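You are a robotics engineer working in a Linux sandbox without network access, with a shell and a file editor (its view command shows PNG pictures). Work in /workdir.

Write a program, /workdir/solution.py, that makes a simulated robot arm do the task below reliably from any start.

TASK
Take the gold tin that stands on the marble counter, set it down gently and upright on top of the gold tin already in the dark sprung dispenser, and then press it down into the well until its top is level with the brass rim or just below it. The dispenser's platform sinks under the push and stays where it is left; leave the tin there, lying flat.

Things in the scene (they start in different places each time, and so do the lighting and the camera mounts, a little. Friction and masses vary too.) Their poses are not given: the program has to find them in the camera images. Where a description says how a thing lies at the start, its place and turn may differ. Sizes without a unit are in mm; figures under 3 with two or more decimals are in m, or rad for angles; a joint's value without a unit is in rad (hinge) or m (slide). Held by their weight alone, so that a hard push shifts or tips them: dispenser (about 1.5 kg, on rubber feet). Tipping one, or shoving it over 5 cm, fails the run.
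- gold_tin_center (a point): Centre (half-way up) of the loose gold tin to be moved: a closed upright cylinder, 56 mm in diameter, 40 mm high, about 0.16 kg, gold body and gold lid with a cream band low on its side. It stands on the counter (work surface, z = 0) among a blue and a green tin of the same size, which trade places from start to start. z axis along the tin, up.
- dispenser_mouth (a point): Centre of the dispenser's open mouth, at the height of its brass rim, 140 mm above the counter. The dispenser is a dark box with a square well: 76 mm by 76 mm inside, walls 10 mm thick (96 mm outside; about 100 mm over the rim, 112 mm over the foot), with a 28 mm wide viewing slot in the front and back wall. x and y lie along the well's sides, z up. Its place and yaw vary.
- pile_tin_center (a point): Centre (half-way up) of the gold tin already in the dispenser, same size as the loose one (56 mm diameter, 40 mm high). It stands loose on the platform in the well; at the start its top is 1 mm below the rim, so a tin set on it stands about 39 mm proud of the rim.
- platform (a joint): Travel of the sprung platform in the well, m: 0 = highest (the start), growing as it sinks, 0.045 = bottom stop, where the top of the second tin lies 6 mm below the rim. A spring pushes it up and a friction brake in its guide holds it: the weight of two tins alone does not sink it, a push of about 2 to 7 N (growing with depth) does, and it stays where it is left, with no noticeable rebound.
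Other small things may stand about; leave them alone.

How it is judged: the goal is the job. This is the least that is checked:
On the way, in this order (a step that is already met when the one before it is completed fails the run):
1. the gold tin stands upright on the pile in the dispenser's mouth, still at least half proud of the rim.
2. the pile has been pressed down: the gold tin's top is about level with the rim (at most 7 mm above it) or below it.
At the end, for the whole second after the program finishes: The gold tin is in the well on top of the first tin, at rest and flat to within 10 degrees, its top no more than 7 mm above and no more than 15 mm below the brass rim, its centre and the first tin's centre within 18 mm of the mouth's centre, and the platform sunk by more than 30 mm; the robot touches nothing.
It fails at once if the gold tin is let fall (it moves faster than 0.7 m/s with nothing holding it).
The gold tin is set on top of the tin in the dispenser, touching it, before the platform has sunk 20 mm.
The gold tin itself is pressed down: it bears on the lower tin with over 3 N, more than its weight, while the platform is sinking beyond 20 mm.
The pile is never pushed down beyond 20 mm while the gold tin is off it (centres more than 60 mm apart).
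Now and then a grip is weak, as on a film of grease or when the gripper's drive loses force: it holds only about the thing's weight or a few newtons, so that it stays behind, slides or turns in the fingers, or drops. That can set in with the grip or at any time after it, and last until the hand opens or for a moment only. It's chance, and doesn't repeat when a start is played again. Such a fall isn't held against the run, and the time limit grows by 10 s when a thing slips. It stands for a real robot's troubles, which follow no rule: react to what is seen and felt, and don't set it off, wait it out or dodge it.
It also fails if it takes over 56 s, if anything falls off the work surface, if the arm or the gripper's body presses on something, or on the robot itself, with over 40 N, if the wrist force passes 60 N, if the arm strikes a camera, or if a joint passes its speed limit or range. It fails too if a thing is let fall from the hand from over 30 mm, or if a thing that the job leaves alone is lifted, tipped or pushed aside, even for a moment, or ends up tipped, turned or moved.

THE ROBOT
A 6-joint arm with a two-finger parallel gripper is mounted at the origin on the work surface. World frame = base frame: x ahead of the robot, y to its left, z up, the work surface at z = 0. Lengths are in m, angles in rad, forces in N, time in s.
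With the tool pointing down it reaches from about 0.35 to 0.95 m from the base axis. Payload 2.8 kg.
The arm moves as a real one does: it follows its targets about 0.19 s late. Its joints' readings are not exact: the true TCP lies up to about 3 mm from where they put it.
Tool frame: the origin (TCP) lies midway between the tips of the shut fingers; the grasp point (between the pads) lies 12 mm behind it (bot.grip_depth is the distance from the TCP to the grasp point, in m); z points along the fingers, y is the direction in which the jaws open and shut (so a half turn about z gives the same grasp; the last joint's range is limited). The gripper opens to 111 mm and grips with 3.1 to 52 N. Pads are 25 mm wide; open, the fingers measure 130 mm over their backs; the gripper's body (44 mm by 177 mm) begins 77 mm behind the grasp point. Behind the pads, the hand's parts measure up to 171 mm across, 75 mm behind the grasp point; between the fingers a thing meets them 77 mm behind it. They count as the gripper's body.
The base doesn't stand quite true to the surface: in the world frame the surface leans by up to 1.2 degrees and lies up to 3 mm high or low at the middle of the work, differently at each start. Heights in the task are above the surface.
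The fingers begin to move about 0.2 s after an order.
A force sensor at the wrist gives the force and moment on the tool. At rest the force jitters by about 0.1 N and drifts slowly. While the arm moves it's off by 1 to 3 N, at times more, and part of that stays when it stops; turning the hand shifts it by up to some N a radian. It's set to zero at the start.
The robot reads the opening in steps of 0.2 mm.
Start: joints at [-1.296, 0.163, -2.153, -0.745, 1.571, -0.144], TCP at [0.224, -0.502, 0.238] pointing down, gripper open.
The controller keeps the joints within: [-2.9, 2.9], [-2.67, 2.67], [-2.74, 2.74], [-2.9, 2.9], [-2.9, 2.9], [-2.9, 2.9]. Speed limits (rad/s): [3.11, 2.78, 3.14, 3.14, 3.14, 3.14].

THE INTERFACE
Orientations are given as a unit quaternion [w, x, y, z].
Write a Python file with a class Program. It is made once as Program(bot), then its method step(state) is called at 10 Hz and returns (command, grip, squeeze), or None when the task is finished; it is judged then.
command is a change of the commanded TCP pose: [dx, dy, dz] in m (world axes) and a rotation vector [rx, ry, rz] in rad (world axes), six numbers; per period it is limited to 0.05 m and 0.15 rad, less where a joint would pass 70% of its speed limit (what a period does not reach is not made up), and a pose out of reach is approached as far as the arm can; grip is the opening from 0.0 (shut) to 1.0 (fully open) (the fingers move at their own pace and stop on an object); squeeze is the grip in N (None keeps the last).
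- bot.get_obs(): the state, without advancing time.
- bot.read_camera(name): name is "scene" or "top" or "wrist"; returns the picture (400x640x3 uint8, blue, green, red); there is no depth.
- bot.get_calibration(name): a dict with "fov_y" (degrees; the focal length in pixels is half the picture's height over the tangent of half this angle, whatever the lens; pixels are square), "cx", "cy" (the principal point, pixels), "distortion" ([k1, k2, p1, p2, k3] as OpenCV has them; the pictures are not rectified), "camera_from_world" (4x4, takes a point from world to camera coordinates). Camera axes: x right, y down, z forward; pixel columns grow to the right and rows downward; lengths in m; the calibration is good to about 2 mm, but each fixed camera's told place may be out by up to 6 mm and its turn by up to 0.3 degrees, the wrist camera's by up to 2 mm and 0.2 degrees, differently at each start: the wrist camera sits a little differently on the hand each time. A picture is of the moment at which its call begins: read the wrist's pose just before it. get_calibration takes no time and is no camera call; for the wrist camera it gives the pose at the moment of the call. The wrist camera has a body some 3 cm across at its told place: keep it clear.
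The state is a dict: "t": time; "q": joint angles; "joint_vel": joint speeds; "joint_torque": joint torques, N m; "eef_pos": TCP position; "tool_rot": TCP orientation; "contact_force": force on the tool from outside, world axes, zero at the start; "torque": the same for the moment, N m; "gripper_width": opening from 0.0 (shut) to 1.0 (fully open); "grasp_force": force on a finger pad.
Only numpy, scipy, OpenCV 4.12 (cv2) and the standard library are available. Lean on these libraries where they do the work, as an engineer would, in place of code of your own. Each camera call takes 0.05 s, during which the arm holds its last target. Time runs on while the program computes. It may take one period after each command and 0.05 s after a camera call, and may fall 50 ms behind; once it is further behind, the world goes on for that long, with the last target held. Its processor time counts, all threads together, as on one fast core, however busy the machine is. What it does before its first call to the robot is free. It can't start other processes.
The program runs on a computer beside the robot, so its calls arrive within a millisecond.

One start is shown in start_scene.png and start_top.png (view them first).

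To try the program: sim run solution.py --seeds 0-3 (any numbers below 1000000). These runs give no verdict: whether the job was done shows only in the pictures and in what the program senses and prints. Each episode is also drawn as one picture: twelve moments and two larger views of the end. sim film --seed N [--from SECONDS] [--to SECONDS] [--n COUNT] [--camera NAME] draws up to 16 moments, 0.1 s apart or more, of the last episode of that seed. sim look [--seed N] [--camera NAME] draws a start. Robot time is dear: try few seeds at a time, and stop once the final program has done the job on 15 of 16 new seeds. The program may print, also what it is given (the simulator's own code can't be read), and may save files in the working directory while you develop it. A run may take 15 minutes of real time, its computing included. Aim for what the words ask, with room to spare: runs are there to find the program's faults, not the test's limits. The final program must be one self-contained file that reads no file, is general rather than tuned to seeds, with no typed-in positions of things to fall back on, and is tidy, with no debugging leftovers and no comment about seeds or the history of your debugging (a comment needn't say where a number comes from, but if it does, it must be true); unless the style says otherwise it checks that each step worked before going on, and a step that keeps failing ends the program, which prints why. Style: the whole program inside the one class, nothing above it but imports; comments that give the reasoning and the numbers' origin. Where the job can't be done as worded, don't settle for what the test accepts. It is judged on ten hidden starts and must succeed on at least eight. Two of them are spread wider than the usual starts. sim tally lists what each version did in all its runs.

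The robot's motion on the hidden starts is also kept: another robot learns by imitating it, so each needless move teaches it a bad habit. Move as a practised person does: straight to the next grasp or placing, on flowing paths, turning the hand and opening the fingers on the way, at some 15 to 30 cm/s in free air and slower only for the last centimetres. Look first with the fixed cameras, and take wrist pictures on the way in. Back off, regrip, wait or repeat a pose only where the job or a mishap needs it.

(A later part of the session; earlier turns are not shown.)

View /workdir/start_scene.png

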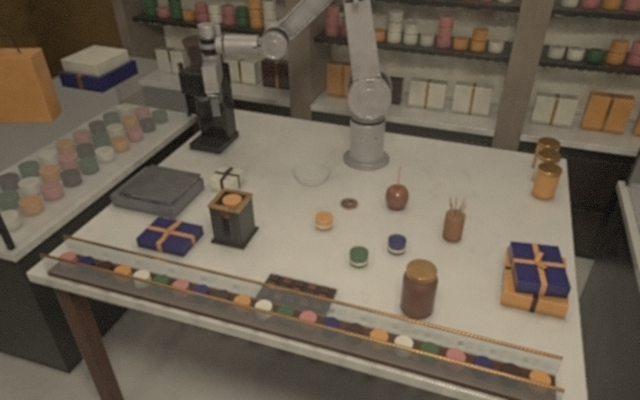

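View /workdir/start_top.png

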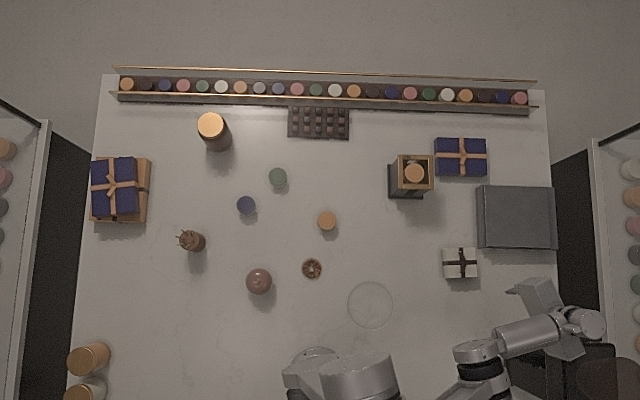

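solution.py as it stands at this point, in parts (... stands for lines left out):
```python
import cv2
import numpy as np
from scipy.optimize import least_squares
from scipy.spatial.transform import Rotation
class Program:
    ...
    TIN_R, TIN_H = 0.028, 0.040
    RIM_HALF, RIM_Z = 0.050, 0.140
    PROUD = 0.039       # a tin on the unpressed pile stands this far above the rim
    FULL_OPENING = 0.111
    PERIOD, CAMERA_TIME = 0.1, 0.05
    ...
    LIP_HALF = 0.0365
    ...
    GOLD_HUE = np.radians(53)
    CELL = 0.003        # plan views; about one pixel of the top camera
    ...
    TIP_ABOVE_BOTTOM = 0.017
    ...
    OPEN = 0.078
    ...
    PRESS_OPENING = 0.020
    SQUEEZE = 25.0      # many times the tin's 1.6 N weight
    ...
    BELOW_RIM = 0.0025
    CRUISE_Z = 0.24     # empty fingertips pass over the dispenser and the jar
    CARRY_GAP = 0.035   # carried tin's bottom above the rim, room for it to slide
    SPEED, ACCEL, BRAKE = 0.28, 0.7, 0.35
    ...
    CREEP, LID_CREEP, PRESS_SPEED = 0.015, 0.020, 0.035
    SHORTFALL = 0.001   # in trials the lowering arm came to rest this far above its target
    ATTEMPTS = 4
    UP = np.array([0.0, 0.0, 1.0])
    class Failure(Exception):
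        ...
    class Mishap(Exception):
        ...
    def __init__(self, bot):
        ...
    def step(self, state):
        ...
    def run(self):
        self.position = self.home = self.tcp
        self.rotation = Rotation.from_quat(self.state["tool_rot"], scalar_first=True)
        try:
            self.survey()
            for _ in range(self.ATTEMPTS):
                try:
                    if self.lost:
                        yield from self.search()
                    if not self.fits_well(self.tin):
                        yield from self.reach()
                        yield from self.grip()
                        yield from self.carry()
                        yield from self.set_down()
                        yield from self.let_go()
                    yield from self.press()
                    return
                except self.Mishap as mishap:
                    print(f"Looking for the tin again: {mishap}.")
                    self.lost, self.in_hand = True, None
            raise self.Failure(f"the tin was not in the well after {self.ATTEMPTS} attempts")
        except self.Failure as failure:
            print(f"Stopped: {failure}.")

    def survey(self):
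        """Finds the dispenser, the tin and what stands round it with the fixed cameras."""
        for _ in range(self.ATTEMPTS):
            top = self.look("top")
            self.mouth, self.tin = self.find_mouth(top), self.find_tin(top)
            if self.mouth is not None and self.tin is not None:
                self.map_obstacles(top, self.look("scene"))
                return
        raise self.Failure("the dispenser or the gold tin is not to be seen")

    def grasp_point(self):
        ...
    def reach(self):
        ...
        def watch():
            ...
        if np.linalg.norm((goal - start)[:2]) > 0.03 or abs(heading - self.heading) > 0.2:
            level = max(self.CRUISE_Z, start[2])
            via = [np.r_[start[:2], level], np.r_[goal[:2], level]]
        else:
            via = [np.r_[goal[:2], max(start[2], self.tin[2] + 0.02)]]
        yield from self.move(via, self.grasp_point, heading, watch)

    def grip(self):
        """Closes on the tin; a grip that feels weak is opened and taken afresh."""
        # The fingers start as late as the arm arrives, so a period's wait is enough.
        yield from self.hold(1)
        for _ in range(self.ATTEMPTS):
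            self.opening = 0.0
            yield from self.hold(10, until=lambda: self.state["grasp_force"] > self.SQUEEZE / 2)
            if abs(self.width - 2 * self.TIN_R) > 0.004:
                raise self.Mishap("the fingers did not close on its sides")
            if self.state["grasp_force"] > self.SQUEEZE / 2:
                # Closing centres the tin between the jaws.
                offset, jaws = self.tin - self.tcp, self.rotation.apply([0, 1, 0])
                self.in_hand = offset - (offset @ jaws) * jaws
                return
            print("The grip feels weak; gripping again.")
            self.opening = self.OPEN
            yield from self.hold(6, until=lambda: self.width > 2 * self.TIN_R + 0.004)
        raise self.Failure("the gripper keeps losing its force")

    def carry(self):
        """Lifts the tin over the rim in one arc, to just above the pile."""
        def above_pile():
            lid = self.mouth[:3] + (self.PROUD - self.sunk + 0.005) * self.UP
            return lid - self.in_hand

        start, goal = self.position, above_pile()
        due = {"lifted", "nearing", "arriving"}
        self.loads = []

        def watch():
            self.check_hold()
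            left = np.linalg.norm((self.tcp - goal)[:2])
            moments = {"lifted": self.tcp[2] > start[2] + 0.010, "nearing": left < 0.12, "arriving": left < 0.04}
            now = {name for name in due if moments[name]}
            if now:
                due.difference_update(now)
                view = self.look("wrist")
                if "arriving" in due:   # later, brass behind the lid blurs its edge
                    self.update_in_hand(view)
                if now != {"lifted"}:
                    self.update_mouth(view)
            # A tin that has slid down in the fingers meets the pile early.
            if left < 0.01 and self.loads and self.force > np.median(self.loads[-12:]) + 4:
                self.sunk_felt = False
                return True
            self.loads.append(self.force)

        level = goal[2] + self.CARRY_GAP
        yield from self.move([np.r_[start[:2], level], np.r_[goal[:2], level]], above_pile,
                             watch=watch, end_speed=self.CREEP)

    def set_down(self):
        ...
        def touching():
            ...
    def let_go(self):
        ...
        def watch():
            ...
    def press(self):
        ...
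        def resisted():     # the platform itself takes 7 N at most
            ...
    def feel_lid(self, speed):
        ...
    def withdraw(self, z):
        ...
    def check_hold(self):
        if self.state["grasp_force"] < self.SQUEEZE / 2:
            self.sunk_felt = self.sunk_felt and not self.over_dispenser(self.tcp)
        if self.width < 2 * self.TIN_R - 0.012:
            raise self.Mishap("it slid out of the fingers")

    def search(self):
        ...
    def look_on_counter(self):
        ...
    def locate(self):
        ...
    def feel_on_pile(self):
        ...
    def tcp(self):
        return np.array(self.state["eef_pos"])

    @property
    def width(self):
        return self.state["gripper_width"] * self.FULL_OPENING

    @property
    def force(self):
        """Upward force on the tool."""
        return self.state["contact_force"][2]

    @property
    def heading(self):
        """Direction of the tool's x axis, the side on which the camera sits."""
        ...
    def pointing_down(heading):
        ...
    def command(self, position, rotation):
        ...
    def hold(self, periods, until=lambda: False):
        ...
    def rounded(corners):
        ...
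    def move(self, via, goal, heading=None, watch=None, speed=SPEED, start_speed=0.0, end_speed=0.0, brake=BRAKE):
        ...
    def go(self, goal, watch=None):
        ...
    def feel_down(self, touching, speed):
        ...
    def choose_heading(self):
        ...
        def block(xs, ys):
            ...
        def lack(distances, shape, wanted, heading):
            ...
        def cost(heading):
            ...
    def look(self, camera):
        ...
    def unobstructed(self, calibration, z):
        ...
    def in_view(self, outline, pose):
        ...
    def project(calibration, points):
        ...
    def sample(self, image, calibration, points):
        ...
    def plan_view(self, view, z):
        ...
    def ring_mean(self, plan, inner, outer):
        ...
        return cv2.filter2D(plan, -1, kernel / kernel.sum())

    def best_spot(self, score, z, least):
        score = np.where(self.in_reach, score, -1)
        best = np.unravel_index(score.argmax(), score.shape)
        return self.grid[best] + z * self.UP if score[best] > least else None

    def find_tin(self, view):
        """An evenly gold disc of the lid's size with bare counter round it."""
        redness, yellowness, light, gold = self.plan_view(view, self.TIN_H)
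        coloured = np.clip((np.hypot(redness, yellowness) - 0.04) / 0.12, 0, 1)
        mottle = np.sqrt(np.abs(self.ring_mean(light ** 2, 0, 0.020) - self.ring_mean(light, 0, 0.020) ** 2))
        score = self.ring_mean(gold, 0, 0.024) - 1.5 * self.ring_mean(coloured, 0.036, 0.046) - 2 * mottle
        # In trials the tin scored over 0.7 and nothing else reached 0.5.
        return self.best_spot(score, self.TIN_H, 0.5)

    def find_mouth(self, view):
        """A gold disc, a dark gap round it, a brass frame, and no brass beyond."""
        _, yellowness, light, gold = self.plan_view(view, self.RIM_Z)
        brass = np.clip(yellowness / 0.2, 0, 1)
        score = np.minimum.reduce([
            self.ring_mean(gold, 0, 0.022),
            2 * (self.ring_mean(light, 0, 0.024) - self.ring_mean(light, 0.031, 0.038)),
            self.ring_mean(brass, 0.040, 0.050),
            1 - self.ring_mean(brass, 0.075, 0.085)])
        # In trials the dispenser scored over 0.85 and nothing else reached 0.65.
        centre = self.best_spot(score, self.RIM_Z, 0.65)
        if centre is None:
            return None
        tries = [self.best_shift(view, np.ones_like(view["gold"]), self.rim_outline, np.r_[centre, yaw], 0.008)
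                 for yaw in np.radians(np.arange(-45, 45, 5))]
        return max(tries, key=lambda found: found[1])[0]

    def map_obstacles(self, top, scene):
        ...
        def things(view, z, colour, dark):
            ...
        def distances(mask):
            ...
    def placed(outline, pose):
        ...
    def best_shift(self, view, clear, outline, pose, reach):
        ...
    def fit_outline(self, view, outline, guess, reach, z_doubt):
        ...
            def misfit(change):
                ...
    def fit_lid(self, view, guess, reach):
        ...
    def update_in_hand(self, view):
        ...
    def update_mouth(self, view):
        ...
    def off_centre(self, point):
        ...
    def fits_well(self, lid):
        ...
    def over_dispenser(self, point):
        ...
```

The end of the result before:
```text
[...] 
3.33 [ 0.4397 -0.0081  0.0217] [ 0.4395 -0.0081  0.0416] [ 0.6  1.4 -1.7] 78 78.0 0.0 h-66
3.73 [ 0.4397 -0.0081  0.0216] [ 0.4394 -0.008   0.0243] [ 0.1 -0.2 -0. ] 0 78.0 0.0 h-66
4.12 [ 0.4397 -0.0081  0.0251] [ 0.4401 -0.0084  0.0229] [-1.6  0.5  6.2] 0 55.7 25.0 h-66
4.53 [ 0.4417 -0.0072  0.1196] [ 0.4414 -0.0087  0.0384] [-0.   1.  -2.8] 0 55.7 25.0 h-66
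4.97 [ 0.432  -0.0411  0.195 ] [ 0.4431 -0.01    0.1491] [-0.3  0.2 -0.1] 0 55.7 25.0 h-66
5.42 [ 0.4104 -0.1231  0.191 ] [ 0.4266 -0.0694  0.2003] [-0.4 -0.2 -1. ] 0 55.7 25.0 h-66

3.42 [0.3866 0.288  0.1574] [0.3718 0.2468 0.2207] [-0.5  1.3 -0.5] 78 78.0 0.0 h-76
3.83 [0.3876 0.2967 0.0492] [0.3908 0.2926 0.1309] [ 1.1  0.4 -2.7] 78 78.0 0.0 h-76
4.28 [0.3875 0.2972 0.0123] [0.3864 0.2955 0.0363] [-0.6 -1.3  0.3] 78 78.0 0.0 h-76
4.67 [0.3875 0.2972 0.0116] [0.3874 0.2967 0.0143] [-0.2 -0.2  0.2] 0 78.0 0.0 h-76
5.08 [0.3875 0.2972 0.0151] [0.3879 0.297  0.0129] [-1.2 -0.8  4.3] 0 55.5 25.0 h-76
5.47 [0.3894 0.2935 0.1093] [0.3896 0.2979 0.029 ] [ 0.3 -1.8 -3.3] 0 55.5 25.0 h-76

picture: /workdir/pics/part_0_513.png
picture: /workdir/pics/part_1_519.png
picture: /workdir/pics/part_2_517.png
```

```bash
cd /workdir; python3 - <<'E'
import pickle,cv2,numpy as np
o=[]
for r in (64969,34562,30904):
    log,pics,notes=pickle.load(open(f'runs/r{r}.pkl','rb'))
    w=[p for p in pics if p[0]=='wrist'];k=[i for i,p in enumerate(w) if p[4] is not None][0]
    o.append(np.hstack([pics[0][3],w[k-1][3],w[k][3]]))
cv2.imwrite('m.png',np.vstack(o))
E
```

View /workdir/m.png

View /workdir/pics/part_1_519.png

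View /workdir/pics/part_0_513.png

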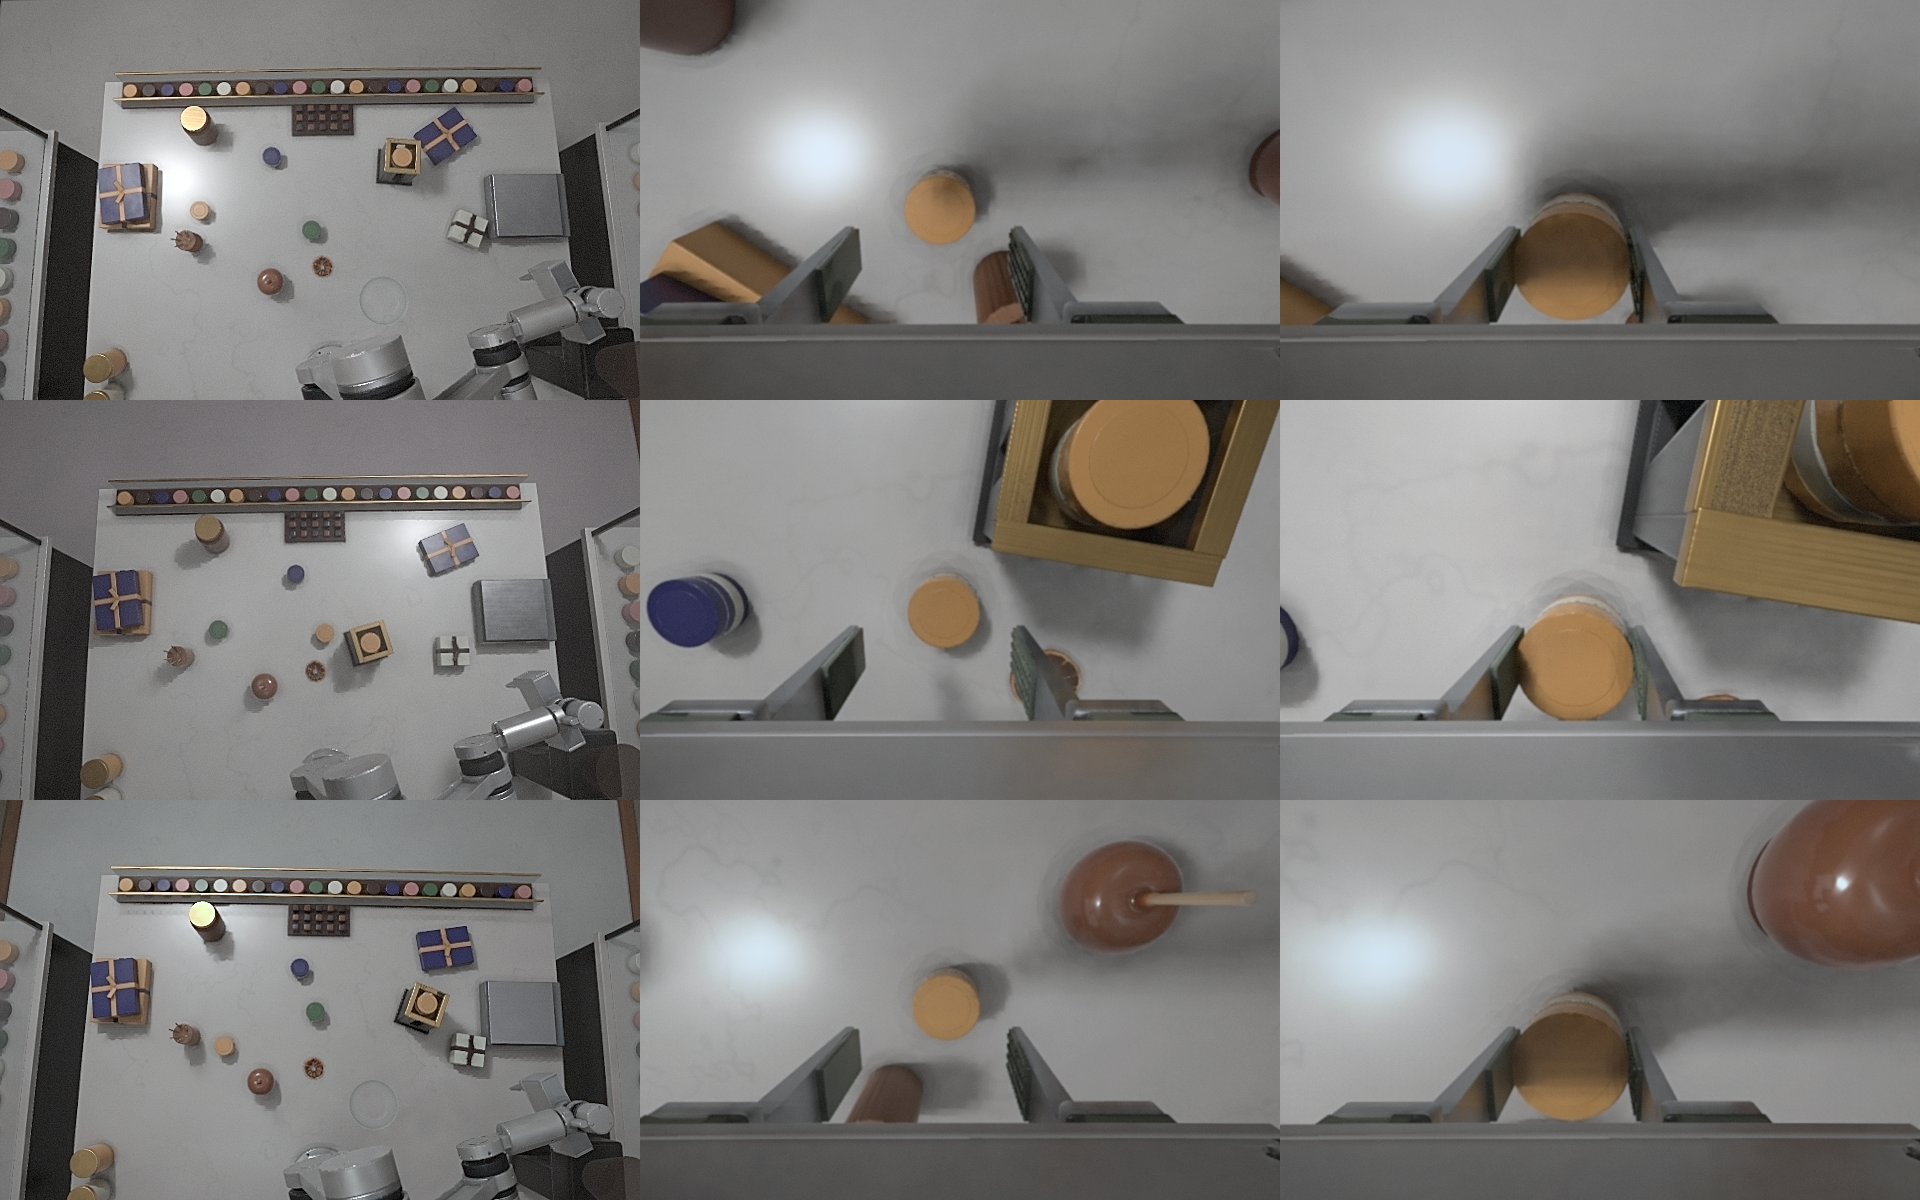

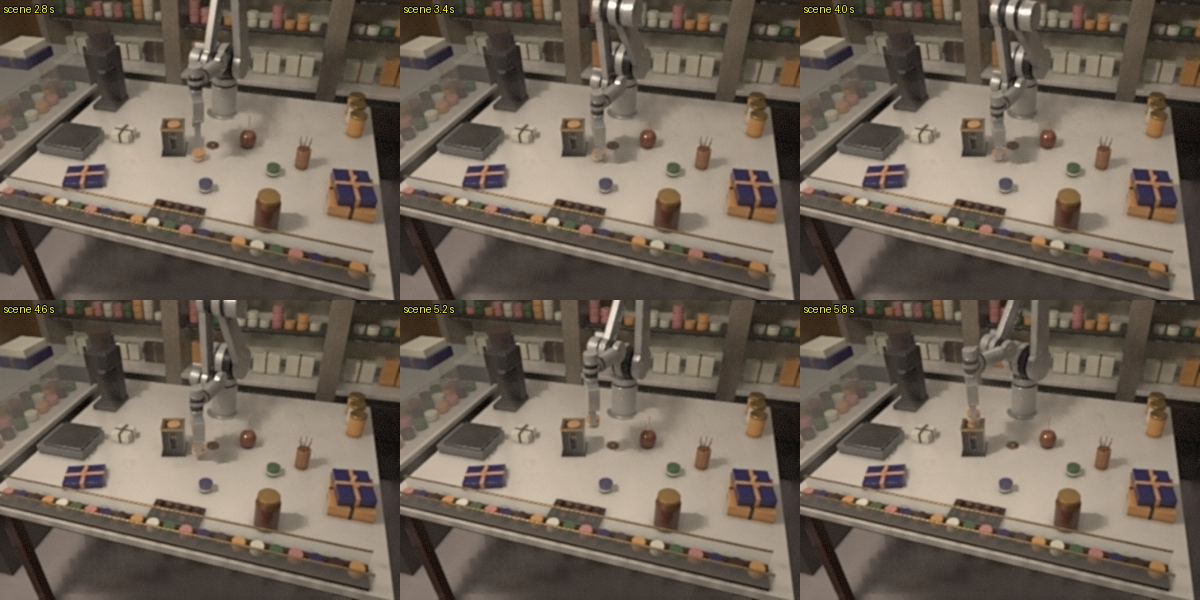

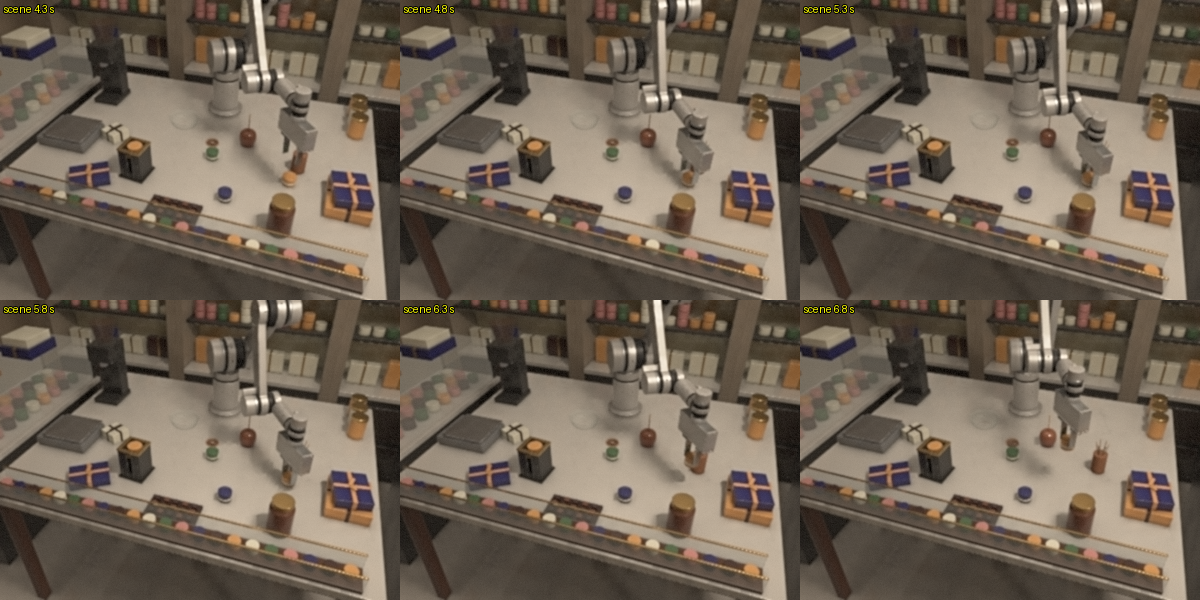

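```bash
cd /workdir; python3 - <<'E'
import re
s=open('solution.py').read()
def rep(a,b):
    global s
    assert s.count(a)==1,(a,s.count(a))
    s=s.replace(a,b)
rep('''                        yield from self.grip()
                        yield from self.carry()
''','''                        yield from self.take_across()
''')
a=s.index('    def grip(self)');b=s.index('    def carry(self)')
s=s[:a]+'''    def take_across(self):
        """Grips and carries; a grip that feels weak before the tin is up is taken afresh."""
        grasp = self.position
        # The fingers start as late as the arm arrives, so a period's wait is enough.
        yield from self.hold(1)
        for _ in range(self.ATTEMPTS):
            yield from self.grip()
            if (yield from self.carry()):
                return
            print("The grip feels weak; gripping again.")
            self.opening, self.in_hand = self.OPEN, None
            yield from self.go(grasp)
            yield from self.hold(6, until=lambda: self.width > 2 * self.TIN_R + 0.004)
        raise self.Failure("the gripper keeps losing its force")

    def grip(self):
        self.opening = 0.0
        yield from self.hold(10, until=lambda: self.firm)
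        if abs(self.width - 2 * self.TIN_R) > 0.004:
            raise self.Mishap("the fingers did not close on its sides")
        # Closing centres the tin between the jaws.
        offset, jaws = self.tin - self.tcp, self.rotation.apply([0, 1, 0])
        self.in_hand = offset - (offset @ jaws) * jaws

'''+s[b:]
rep('''        """Lifts the tin over the rim in one arc, to just above the pile."""''','''        """Lifts the tin over the rim in one arc, to just above the pile; False if called off."""''')
rep('''        self.loads = []

        def watch():
            self.check_hold()
''','''        self.loads, called_off = [], False

        def watch():
            nonlocal called_off
            # Higher up, letting go would drop the tin; carrying on is then the better chance.
            called_off = not self.firm and self.position[2] < start[2] + 0.015
            if called_off:
                return True
            self.check_hold()
''')
rep('''                             watch=watch, end_speed=self.CREEP)
''','''                             watch=watch, end_speed=self.CREEP)
        return not called_off
''')
rep('self.position[2] < start[2] + 0.015','np.linalg.norm(self.position - start) < 0.015')
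rep('''        if self.state["grasp_force"] < self.SQUEEZE / 2:
            self.sunk_felt = self.sunk_felt and not self.over_dispenser(self.tcp)
''','''        if not self.firm and self.over_dispenser(self.tcp):
            self.sunk_felt = False
''')
rep('''    @property
    def force(self):''','''    @property
    def firm(self):
        return self.state["grasp_force"] > self.SQUEEZE / 2

    @property
    def force(self):''')
s=re.sub(r' *print\("DBG.*\n','',s)
rep('''        # In trials the tin scored over 0.7 and nothing else reached 0.5.
        return self.best_spot(score, self.TIN_H, 0.5)''','''        # In trials the tin scored over 0.6, even in glare, and nothing else over 0.5.
        return self.best_spot(score, self.TIN_H, least)''')
rep('def find_tin(self, view):','def find_tin(self, view, least=0.55):')
rep('''            self.mouth, self.tin = self.find_mouth(top), self.find_tin(top)''','''            # Both are sure to be there, so a fair best match for the tin will do.
            self.mouth, self.tin = self.find_mouth(top), self.find_tin(top, least=0.35)''')
rep('''over 0.85 and nothing else reached 0.65.''','''over 0.8 and nothing else over about 0.7.''')
open('solution.py','w').write(s)
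E
cat solution.py
```

```text
import cv2
import numpy as np
from scipy.optimize import least_squares
from scipy.spatial.transform import Rotation


class Program:
    """Sets the gold tin on the pile in the dispenser and presses it in.

    The top camera gives the rough layout, wrist pictures taken in passing
    refine it, and touch settles the heights. The job is written as a generator
    that yields one command per control period. Units: m, rad, N, s.
    """

    # From the description of the task and the robot.
    TIN_R, TIN_H = 0.028, 0.040
    RIM_HALF, RIM_Z = 0.050, 0.140
    PROUD = 0.039       # a tin on the unpressed pile stands this far above the rim
    FULL_OPENING = 0.111
    PERIOD, CAMERA_TIME = 0.1, 0.05

    # Measured in wrist pictures: the brass overhangs the well a little.
    LIP_HALF = 0.0365
    # Colour is taken as (ln R/G, ln G/B) less the counter's, which hardly changes
    # with light and shadow. In trials the lid's pointed at 47 to 61 degrees and
    # was 0.32 to 0.50 long.
    GOLD_HUE = np.radians(53)
    CELL = 0.003        # plan views; about one pixel of the top camera

    # Fingertips 17 mm above the tin's bottom: the pads hold it above its centre
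    # of mass, so that it hangs upright, and stay clear of the rim at set-down.
    TIP_ABOVE_BOTTOM = 0.017
    # 11 mm either side of the tin, yet narrow enough to pass between tins.
    OPEN = 0.078
    # Fingers 20 mm apart press on two lines well within the 56 mm lid.
    PRESS_OPENING = 0.020
    SQUEEZE = 25.0      # many times the tin's 1.6 N weight
    # Aim for the lid 2.5 mm under the rim. The arm is stiff (about 10 N per mm
    # in trials), so it must stop short of the bottom stop at 6 mm.
    BELOW_RIM = 0.0025
    CRUISE_Z = 0.24     # empty fingertips pass over the dispenser and the jar
    CARRY_GAP = 0.035   # carried tin's bottom above the rim, room for it to slide
    SPEED, ACCEL, BRAKE = 0.28, 0.7, 0.35
    # With the arm 0.2 s late, creeping overruns a touch by 3 to 4 mm, which
    # the sprung platform takes up.
    CREEP, LID_CREEP, PRESS_SPEED = 0.015, 0.020, 0.035
    SHORTFALL = 0.001   # in trials the lowering arm came to rest this far above its target
    ATTEMPTS = 4
    UP = np.array([0.0, 0.0, 1.0])

    class Failure(Exception):
        """The job cannot be finished."""

    class Mishap(Exception):
        """The tin is not where it should be and has to be taken again."""

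    def __init__(self, bot):
        cv2.setNumThreads(1)
        self.bot = bot
        # Outlines: points, and at each the direction in which the gold ends.
        angle = np.linspace(0, 2 * np.pi, 48, endpoint=False)
        radial = np.c_[np.cos(angle), np.sin(angle)]
        self.lid_outline = (self.TIN_R * radial, radial)
        points, normals = [], []
        for side in np.array([[1.0, 0], [0, 1], [-1, 0], [0, -1]]):
            for half, sign in ((self.RIM_HALF, 1), (self.LIP_HALF, -1)):
                for s in np.linspace(-0.85, 0.85, 12):
                    points.append(half * (side + s * np.array([-side[1], side[0]])))
                    normals.append(sign * side)
        self.rim_outline = (np.array(points), np.array(normals))
        # Plan views cover the counter in front of the arm, as far as it reaches.
        x, y = np.meshgrid(np.arange(0.15, 0.98, self.CELL), np.arange(-0.6, 0.6, self.CELL), indexing="ij")
        self.grid = np.dstack([x, y, 0 * x]).astype(np.float32)
        self.in_reach = (np.hypot(x, y) > 0.28) & (np.hypot(x, y) < 0.95)

        self.state = None
        self.position = self.rotation = None    # the commanded pose
        self.opening = self.FULL_OPENING
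        self.tin = None         # centre of the loose tin's lid
        self.in_hand = None     # the same relative to the TCP while it is held
        self.mouth = None       # x, y, z, yaw of the rim
        self.sunk = 0.0         # the platform's travel so far
        self.sunk_felt = True   # whether all of that travel was felt
        self.lost = False
        self.job = self.run()

    def step(self, state):
        self.state = state
        command = next(self.job, None)
        if command is None:
            return None
        return command, self.opening / self.FULL_OPENING, self.SQUEEZE

    # --------------------------------------------------------------- the job

    def run(self):
        self.position = self.home = self.tcp
        self.rotation = Rotation.from_quat(self.state["tool_rot"], scalar_first=True)
        try:
            self.survey()
            for _ in range(self.ATTEMPTS):
                try:
                    if self.lost:
                        yield from self.search()
                    if not self.fits_well(self.tin):
                        yield from self.reach()
                        yield from self.take_across()
                        yield from self.set_down()
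                        yield from self.let_go()
                    yield from self.press()
                    return
                except self.Mishap as mishap:
                    print(f"Looking for the tin again: {mishap}.")
                    self.lost, self.in_hand = True, None
            raise self.Failure(f"the tin was not in the well after {self.ATTEMPTS} attempts")
        except self.Failure as failure:
            print(f"Stopped: {failure}.")

    def survey(self):
        """Finds the dispenser, the tin and what stands round it with the fixed cameras."""
        for _ in range(self.ATTEMPTS):
            top = self.look("top")
            # Both are sure to be there, so a fair best match for the tin will do.
            self.mouth, self.tin = self.find_mouth(top), self.find_tin(top, least=0.35)
            if self.mouth is not None and self.tin is not None:
                self.map_obstacles(top, self.look("scene"))
                return
        raise self.Failure("the dispenser or the gold tin is not to be seen")

    def grasp_point(self):
        goal = self.tin - (self.TIN_H - self.TIP_ABOVE_BOTTOM) * self.UP
        if self.over_dispenser(self.tin):
            goal[2] = max(goal[2], self.mouth[2] + 0.006)
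        return goal

    def reach(self):
        """Flies to the tin with open fingers, measuring the rim and the lid on the way."""
        due, lid_seen = {"rim", "steer", "close"}, False

        def watch():
            nonlocal lid_seen
            away, above = np.linalg.norm((self.tcp - self.tin)[:2]), self.tcp[2] - self.tin[2]
            # One picture of the lid early, to steer by, and one close, where its
            # size gives its height to about 3 mm.
            close = "close" in due and away < 0.03 and above < 0.10
            if close or ("steer" in due and away < 0.09 and self.in_view(self.lid_outline, np.r_[self.tin, 0]) == 1):
                due.difference_update({"steer", "close"} if close else {"steer"})
                lid = self.fit_lid(self.look("wrist"), self.tin, 0.018)
                if lid is not None:
                    self.tin, lid_seen = lid, True
                elif close and not lid_seen:
                    raise self.Mishap("the wrist camera does not see it")
            elif "rim" in due and self.in_view(self.rim_outline, self.mouth) > 0.9:
                due.remove("rim")
                self.update_mouth(self.look("wrist"))
            if away < 0.05 and self.force > 15:
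                raise self.Mishap("the hand met something on the way down")

        self.opening = self.OPEN
        start, goal, heading = self.position, self.grasp_point(), self.choose_heading()
        if np.linalg.norm((goal - start)[:2]) > 0.03 or abs(heading - self.heading) > 0.2:
            level = max(self.CRUISE_Z, start[2])
            via = [np.r_[start[:2], level], np.r_[goal[:2], level]]
        else:
            via = [np.r_[goal[:2], max(start[2], self.tin[2] + 0.02)]]
        yield from self.move(via, self.grasp_point, heading, watch)

    def take_across(self):
        """Grips and carries; a grip that feels weak before the tin is up is taken afresh."""
        grasp = self.position
        # The fingers start as late as the arm arrives, so a period's wait is enough.
        yield from self.hold(1)
        for _ in range(self.ATTEMPTS):
            yield from self.grip()
            if (yield from self.carry()):
                return
            print("The grip feels weak; gripping again.")
            self.opening, self.in_hand = self.OPEN, None
            yield from self.go(grasp)
            yield from self.hold(6, until=lambda: self.width > 2 * self.TIN_R + 0.004)
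        raise self.Failure("the gripper keeps losing its force")

    def grip(self):
        self.opening = 0.0
        yield from self.hold(10, until=lambda: self.firm)
        if abs(self.width - 2 * self.TIN_R) > 0.004:
            raise self.Mishap("the fingers did not close on its sides")
        # Closing centres the tin between the jaws.
        offset, jaws = self.tin - self.tcp, self.rotation.apply([0, 1, 0])
        self.in_hand = offset - (offset @ jaws) * jaws

    def carry(self):
        """Lifts the tin over the rim in one arc, to just above the pile; False if called off."""
        def above_pile():
            lid = self.mouth[:3] + (self.PROUD - self.sunk + 0.005) * self.UP
            return lid - self.in_hand

        start, goal = self.position, above_pile()
        due = {"lifted", "nearing", "arriving"}
        self.loads, called_off = [], False

        def watch():
            nonlocal called_off
            # Higher up, letting go would drop the tin; carrying on is then the better chance.
            called_off = not self.firm and np.linalg.norm(self.position - start) < 0.015
            if called_off:
                return True
            self.check_hold()
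            left = np.linalg.norm((self.tcp - goal)[:2])
            moments = {"lifted": self.tcp[2] > start[2] + 0.010, "nearing": left < 0.12, "arriving": left < 0.04}
            now = {name for name in due if moments[name]}
            if now:
                due.difference_update(now)
                view = self.look("wrist")
                if "arriving" in due:   # later, brass behind the lid blurs its edge
                    self.update_in_hand(view)
                if now != {"lifted"}:
                    self.update_mouth(view)
            # A tin that has slid down in the fingers meets the pile early.
            if left < 0.01 and self.loads and self.force > np.median(self.loads[-12:]) + 4:
                self.sunk_felt = False
                return True
            self.loads.append(self.force)

        level = goal[2] + self.CARRY_GAP
        yield from self.move([np.r_[start[:2], level], np.r_[goal[:2], level]], above_pile,
                             watch=watch, end_speed=self.CREEP)
        return not called_off

    def set_down(self):
        """Lowers the tin until the pile is felt to take its weight."""
        hanging = np.median(self.loads[-12:])

        def touching():
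            # Touch adds the weight and the platform's resistance, 3.5 N or more.
            self.check_hold()
            return self.force > hanging + 2.3

        touch = yield from self.feel_down(touching, self.CREEP)
        if touch is None:
            raise self.Failure("the pile was not felt under the tin")
        self.opening = self.OPEN
        yield from self.hold(2)
        self.sunk += max(0.0, touch - self.position[2] - self.SHORTFALL)
        self.tin, self.in_hand = self.position + self.in_hand, None

    def let_go(self):
        """Rises over the lid, narrows the fingers and checks that the tin will go into the well."""
        over_lid = np.r_[self.position[:2], self.tin[2] + 0.009]

        def watch():
            # Ordered now, the fingers start when their tips are above the lid.
            if self.position[2] > self.tin[2]:
                self.opening = self.PRESS_OPENING

        yield from self.go(over_lid, watch)
        yield from self.hold(1)
        lid = self.fit_lid(self.look("wrist"), self.tin, 0.014)
        if lid is None:
            raise self.Mishap("it is not seen standing on the pile")
        self.tin = lid
        if not self.fits_well(lid):
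            raise self.Mishap("it stands too near the well's wall")

    def press(self):
        """Pushes the lid to just under the rim and withdraws."""
        if np.linalg.norm((self.tin - self.position)[:2]) > 0.005:
            yield from self.go(np.r_[self.tin[:2], self.position[2]])
        free = self.force
        touch = yield from self.feel_lid(self.LID_CREEP)
        if touch is None:
            raise self.Mishap("its lid was not felt under the fingers")
        # The two touches give the rim's height to about 1 mm, the camera to about
        # 3 mm; but a tin that slid or fell has sunk the platform unfelt.
        rim_z = touch + self.sunk - self.PROUD
        if not self.sunk_felt or abs(rim_z - self.mouth[2]) > 0.005:
            rim_z = self.mouth[2] + 0.001
        goal = np.r_[self.position[:2], rim_z - self.BELOW_RIM - self.SHORTFALL]

        def resisted():     # the platform itself takes 7 N at most
            return self.force > free + 12

        yield from self.move([], lambda: goal, watch=resisted, speed=self.PRESS_SPEED,
                             start_speed=self.LID_CREEP, brake=0.06)
        if not resisted():
            yield from self.hold(1)
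        lowest = yield from self.withdraw(rim_z + 0.05)
        if lowest > rim_z + 0.002:
            raise self.Mishap("it jammed above the rim")
        if self.fit_lid(self.look("wrist"), np.r_[self.tin[:2], lowest], 0.006) is None:
            raise self.Failure("the pressed tin is not seen lying flat in the well")
        print(f"Done: the lid is {1000 * (rim_z - lowest):.1f} mm below the rim.")

    def feel_lid(self, speed):
        """Creeps down on to the lid; the pads feel it without the wrist sensor's noise."""
        free = self.force
        return (yield from self.feel_down(lambda: self.state["grasp_force"] > 0.6 or self.force > free + 3.5, speed))

    def withdraw(self, z):
        """Rises to height z; returns the lowest the lagging arm came, where it has left the lid."""
        heights = []
        yield from self.go(np.r_[self.position[:2], z], watch=lambda: heights.append(self.tcp[2]))
        return min(heights)

    # --------------------------------------------------------------- mishaps

    def check_hold(self):
        if not self.firm and self.over_dispenser(self.tcp):
            self.sunk_felt = False
        if self.width < 2 * self.TIN_R - 0.012:
            raise self.Mishap("it slid out of the fingers")

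    def search(self):
        """Finds the tin after a mishap, beginning where it most likely is."""
        if self.width > self.TIN_R:     # it may still be between the fingers
            self.opening = self.OPEN
            yield from self.hold(3)
        places = [self.look_on_counter, self.feel_on_pile]
        if self.off_centre(self.tcp) < self.TIN_R:
< truncated lines 320-471 >
...n = min(clock, times[-1]) - times[i], times[i + 1] - times[i]
            part = dt / span * (2 * speeds[i] + (speeds[i + 1] - speeds[i]) * dt / span) / (speeds[i] + speeds[i + 1])
            u = np.clip((clock / times[-1] - 0.18) / 0.5, 0, 1)
            yield self.command(points[i] + part * (points[i + 1] - points[i]) + shift,
                               Rotation.from_rotvec(turn * u * u * (3 - 2 * u)) * first)

    def go(self, goal, watch=None):
        if np.linalg.norm(goal - self.position) > 0.001:
            yield from self.move([], lambda: goal, watch=watch)

    def feel_down(self, touching, speed):
        """Creeps down, to the rim's level at most; returns the TCP's height at touch, or None."""
        before = self.tcp[2]
        while self.position[2] > self.mouth[2] + 0.002:
            if touching():
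                return (before + self.tcp[2]) / 2
            before = self.tcp[2]
            yield self.command(self.position - speed * self.PERIOD * self.UP, self.rotation)
        return None

    def choose_heading(self):
        """The least turn of the hand that leaves room round the fingers and the body."""
        if self.over_dispenser(self.tin):   # up there nothing is in the way
            return self.heading

        def block(xs, ys):
            return np.stack(np.meshgrid(np.linspace(*xs, 5), np.linspace(*ys, 13)), -1).reshape(-1, 2)

        finger = block((-0.013, 0.013), (self.OPEN / 2, self.OPEN / 2 + 0.014))
        fingers = np.vstack([finger, -finger])
        body = block((-0.022, 0.022), (-0.089, 0.089))
        camera = block((0.022, 0.085), (-0.020, 0.020))

        def lack(distances, shape, wanted, heading):
            spots = self.placed((shape, shape), np.r_[self.tin, heading])[0][:, :2]
            cells = np.rint((spots - self.grid[0, 0, :2]) / self.CELL).astype(int)
            return max(0, wanted - distances[tuple(np.clip(cells, 0, np.array(distances.shape) - 1).T)].min())

        def cost(heading):
            # The camera stays 0.16 m up, higher than the dispenser, and needs least margin.
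            short = (lack(self.room_low, fingers, 0.018, heading) + lack(self.room_high, body, 0.035, heading)
                     + 0.5 * lack(self.room_high, camera, 0.015, heading))
            return abs(heading - self.heading) + 150 * short    # 10 mm of room is worth 1.5 rad

        # Pointing down, the last joint's angle is the bearing from the base less the heading.
        bearings = np.array([np.arctan2(p[1], p[0]) for p in (self.tin, self.mouth)])
        headings = self.heading + np.radians(np.arange(-150, 151, 5))
        return min((h for h in headings if np.abs(bearings - h).max() < 2.7), key=cost)

    # ---------------------------------------------------------------- vision

    def look(self, camera):
        """A picture with its calibration and a map of how gold it is."""
        self.state = self.bot.get_obs()
        calibration = self.bot.get_calibration(camera)
        image = self.bot.read_camera(camera).astype(np.float32)
        self.pictured = True
        # The counter sets the white balance: it is the half of the picture with most blue in it.
        pixels = image[40:320:8, 80:560:8].reshape(-1, 3) + 1
        counter = pixels[pixels[:, 0] >= np.median(pixels[:, 0])]
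        image /= np.median(counter / counter[:, 1:2], axis=0) * np.median(pixels[:, 1])
        return {"calibration": calibration, "image": image, "gold": image[..., 2] - image[..., 0]}

    def unobstructed(self, calibration, z):
        """1 where the wrist camera sees height z past the hand and the held tin."""
        clear = np.ones((400, 640), np.float32)
        clear[312:] = 0     # the gripper's body, as seen in the pictures
        tool, half = Rotation.from_quat(self.state["tool_rot"], scalar_first=True), self.width / 2
        tips = np.clip(self.tcp[2] - z, -0.08, 0.002)
        solids = [self.tcp + tool.apply(np.stack(np.meshgrid(
            [-0.014, 0.014], [side * half, side * (half + 0.018)], [-0.09, tips]), -1).reshape(-1, 3))
            for side in (1, -1)]
        if self.in_hand is not None and z < self.tcp[2] - 0.005:
            lid = np.c_[1.08 * self.lid_outline[0], np.zeros(48)] + self.tcp + self.in_hand
            solids.append(np.vstack([lid, lid - self.TIN_H * self.UP]))
        for solid in solids:
            cv2.fillConvexPoly(clear, cv2.convexHull(self.project(calibration, solid).astype(np.int32)), 0)
        return clear

    def in_view(self, outline, pose):
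        """The share of an outline that a wrist picture would show now."""
        calibration = self.bot.get_calibration("wrist")
        return self.sample(self.unobstructed(calibration, pose[2]), calibration, self.placed(outline, pose)[0][None]).mean()

    @staticmethod
    def project(calibration, points):
        """Pixels of world points (..., 3), lens distortion included."""
        pose = np.asarray(calibration["camera_from_world"], np.float32)
        local = points.astype(np.float32) @ pose[:3, :3].T + pose[:3, 3]
        depth = np.maximum(local[..., 2], 1e-3)
        x, y = local[..., 0] / depth, local[..., 1] / depth
        k1, k2, p1, p2, k3 = map(float, calibration["distortion"])
        r2 = np.minimum(x * x + y * y, 2.0)     # the polynomial folds back far outside the picture
        gain = 1 + r2 * (k1 + r2 * (k2 + r2 * k3))
        focal = float(200 / np.tan(np.radians(calibration["fov_y"]) / 2))
        u = x * gain + 2 * p1 * x * y + p2 * (r2 + 2 * x * x)
        v = y * gain + 2 * p2 * x * y + p1 * (r2 + 2 * y * y)
        return np.stack([focal * u + float(calibration["cx"]), focal * v + float(calibration["cy"])], -1)

    def sample(self, image, calibration, points):
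        """Image values at a 2-D array of world points; 0 outside the picture."""
        return cv2.remap(image, self.project(calibration, points), None, cv2.INTER_LINEAR)

    def plan_view(self, view, z):
        """The level plane at height z as maps of ln R/G, ln G/B, ln G and likeness to the lid's gold."""
        blue, green, red = cv2.split(np.log(self.sample(view["image"], view["calibration"], self.grid + z * self.UP) + 0.03))
        redness, yellowness = red - green, green - blue
        strength, hue = cv2.cartToPolar(redness, yellowness)
        gold = np.minimum(strength / 0.15, 1) ** 2 * np.exp(-0.5 * ((hue - float(self.GOLD_HUE)) / 0.22) ** 2)
        return redness, yellowness, green, gold

    def ring_mean(self, plan, inner, outer):
        n = int(outer / self.CELL)
        radius = np.hypot(*np.mgrid[-n:n + 1, -n:n + 1]) * self.CELL
        kernel = ((radius >= inner) & (radius <= outer)).astype(np.float32)
        return cv2.filter2D(plan, -1, kernel / kernel.sum())

    def best_spot(self, score, z, least):
        score = np.where(self.in_reach, score, -1)
        best = np.unravel_index(score.argmax(), score.shape)
        return self.grid[best] + z * self.UP if score[best] > least else None

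    def find_tin(self, view, least=0.55):
        """An evenly gold disc of the lid's size with bare counter round it."""
        redness, yellowness, light, gold = self.plan_view(view, self.TIN_H)
        coloured = np.clip((np.hypot(redness, yellowness) - 0.04) / 0.12, 0, 1)
        mottle = np.sqrt(np.abs(self.ring_mean(light ** 2, 0, 0.020) - self.ring_mean(light, 0, 0.020) ** 2))
        score = self.ring_mean(gold, 0, 0.024) - 1.5 * self.ring_mean(coloured, 0.036, 0.046) - 2 * mottle
        # In trials the tin scored over 0.6, even in glare, and nothing else over 0.5.
        return self.best_spot(score, self.TIN_H, least)

    def find_mouth(self, view):
        """A gold disc, a dark gap round it, a brass frame, and no brass beyond."""
        _, yellowness, light, gold = self.plan_view(view, self.RIM_Z)
        brass = np.clip(yellowness / 0.2, 0, 1)
        score = np.minimum.reduce([
            self.ring_mean(gold, 0, 0.022),
            2 * (self.ring_mean(light, 0, 0.024) - self.ring_mean(light, 0.031, 0.038)),
            self.ring_mean(brass, 0.040, 0.050),
            1 - self.ring_mean(brass, 0.075, 0.085)])
        # In trials the dispenser scored over 0.8 and nothing else over about 0.7.
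        centre = self.best_spot(score, self.RIM_Z, 0.65)
        if centre is None:
            return None
        tries = [self.best_shift(view, np.ones_like(view["gold"]), self.rim_outline, np.r_[centre, yaw], 0.008)
                 for yaw in np.radians(np.arange(-45, 45, 5))]
        return max(tries, key=lambda found: found[1])[0]

    def map_obstacles(self, top, scene):
        """Maps of the distance to the nearest thing, and to the nearest tall thing."""
        def things(view, z, colour, dark):
            redness, yellowness, light, _ = self.plan_view(view, z)
            found = (np.hypot(redness, yellowness) > colour) | (light < dark)
            return found, (redness > -0.05) & (yellowness > -0.1)

        def distances(mask):
            mask = mask & (np.linalg.norm(self.grid[..., :2] - self.tin[:2], axis=2) > self.TIN_R + 0.012)
            mask = cv2.morphologyEx(mask.astype(np.uint8), cv2.MORPH_OPEN, np.ones((3, 3), np.uint8))
            outside, inside = (cv2.distanceTransform(m, cv2.DIST_L2, 5) for m in (1 - mask, mask))
            return self.CELL * (outside - inside)

        # A standing thing's footprint lies in its silhouette at every height that
        # it reaches, from either camera; perspective smear does not. Things over
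        # 60 mm count as tall, as some carry sticks too thin to be seen.
        foot, warm = things(top, 0.0, 0.07, -0.65)
        dispenser = self.over_dispenser(self.grid)
        self.room_low = distances(dispenser | foot & things(top, 0.03, 0.07, -0.65)[0])
        # `warm` leaves out the blue and green tins, which the body passes over.
        tall = foot & warm & things(top, 0.08, 0.07, -0.65)[0] & things(scene, 0.06, 0.06, -0.35)[0]
        self.room_high = distances(dispenser | tall)

    @staticmethod
    def placed(outline, pose):
        """A level outline's points and normals at pose (x, y, z, yaw)."""
        c, s = np.cos(pose[3]), np.sin(pose[3])
        axes = np.array([[c, s, 0], [-s, c, 0]])
        return outline[0] @ axes + pose[:3], outline[1] @ axes

    def best_shift(self, view, clear, outline, pose, reach):
        """The level shift of the pose with the most edge under the outline, and its score."""
        points, normals = self.placed(outline, pose)
        steps = np.arange(-reach, reach + 1e-6, 0.002)
        shifts = np.stack(np.meshgrid(steps, steps, [0.0]), -1).reshape(-1, 1, 3)
        moved, across = points[::2] + shifts, 0.0025 * normals[::2]
        inside, outside = (self.sample(view["gold"], view["calibration"], moved + s * across) for s in (-1, 1))
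        seen = self.sample(clear, view["calibration"], moved)
        score = (np.clip(inside - outside, -0.2, 0.2) * seen).sum(1)
        return pose + np.r_[shifts[score.argmax(), 0], 0], score.max()

    def fit_outline(self, view, outline, guess, reach, z_doubt):
        """Fits a level outline to the gold's edges; its apparent size gives the height.

        Returns the pose and the share of the points in view that lie within 1.5 mm of an edge.
        """
        calibration = view["calibration"]
        eye = np.linalg.inv(calibration["camera_from_world"])[:3, 3]
        clear = self.unobstructed(calibration, guess[2])
        pose = self.best_shift(view, clear, outline, guess, reach)[0]
        units = np.array([0.001, 0.001, 0.004, 0.02])   # each moves the outline about 1 mm
        for span in (0.005, 0.003):
            points, normals = self.placed(outline, pose)
            offsets = np.linspace(-span, span, 41)
            probes = points[:, None] + offsets[:, None] * normals[:, None]
            profiles = cv2.GaussianBlur(self.sample(view["gold"], calibration, probes), (9, 1), 2)
            drop = -np.gradient(profiles, offsets, axis=1)
            best = drop.argmax(1)
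            seen = self.sample(clear, calibration, probes).min(1) > 0.99
            good = seen & (drop.max(1) > 15) & (best > 1) & (best < 39)
            if good.sum() < 14:
                return pose, 0.0
            rays, model = probes[good, best[good]] - eye, (outline[0][good], outline[1][good])

            def misfit(change):
                trial = pose + change * units
                at, out = self.placed(model, trial)
                hits = eye + rays * (trial[2] - eye[2]) / rays[:, 2:]
                # Errors in mm, under a Cauchy loss that lets false edges go.
                errors = 1000 * ((hits - at) * out).sum(1)
                softened = np.sign(errors) * np.sqrt(np.log1p((errors / 0.8) ** 2))
                # The guess holds the height, and the yaw, which a lid leaves free.
                return np.r_[softened, 2 * (trial[2] - guess[2]) / z_doubt, 0.5 * change[3]]

            fit = least_squares(misfit, np.zeros(4), method="lm", max_nfev=50, xtol=1e-2)
            pose = pose + fit.x * units
        return pose, (np.abs(fit.fun[:-2]) < 1.2).sum() / seen.sum()

    def fit_lid(self, view, guess, reach):
        """The lid's centre near the guess, or None."""
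        z_doubt, least = 0.006, 0.6
        if self.in_hand is None and self.over_dispenser(guess):
            # Against the rim only hue tells the orange lid from the yellow brass.
            # Such edges are fainter, but touch has given the height.
            blue, green, red = cv2.split(view["image"])
            view, z_doubt, least = dict(view, gold=3 * (red - green) - 1.5 * (green - blue)), 0.001, 0.45
        pose, share = self.fit_outline(view, self.lid_outline, np.r_[guess, 0], reach, z_doubt)
        return pose[:3] if share >= least else None

    def update_in_hand(self, view):
        lid = self.fit_lid(view, self.tcp + self.in_hand, 0.010)
        if lid is None:
            return
        change, jaws = lid - self.tcp - self.in_hand, self.rotation.apply([0, 1, 0])
        # Only half the lid shows, and its far edge is easily confused with the
        # wall under it (6 mm, upwards). Short of a slide, trust only its sides.
        slid = change[2] < -0.004 or np.linalg.norm(change) > 0.010
        self.in_hand = self.in_hand + (change if slid else (change @ jaws) * jaws)

    def update_mouth(self, view):
        pose, share = self.fit_outline(view, self.rim_outline, self.mouth, 0.020, 0.004)
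        if share >= 0.5:
            self.mouth = pose

    def off_centre(self, point):
        """Distance from the mouth's centre towards the nearest wall."""
        c, s = np.cos(self.mouth[3]), np.sin(self.mouth[3])
        x, y = point[..., 0] - self.mouth[0], point[..., 1] - self.mouth[1]
        return np.maximum(np.abs(c * x + s * y), np.abs(c * y - s * x))

    def fits_well(self, lid):
        return self.off_centre(lid) < self.LIP_HALF - self.TIN_R - 0.001

    def over_dispenser(self, point):
        return self.off_centre(point) < self.RIM_HALF
```

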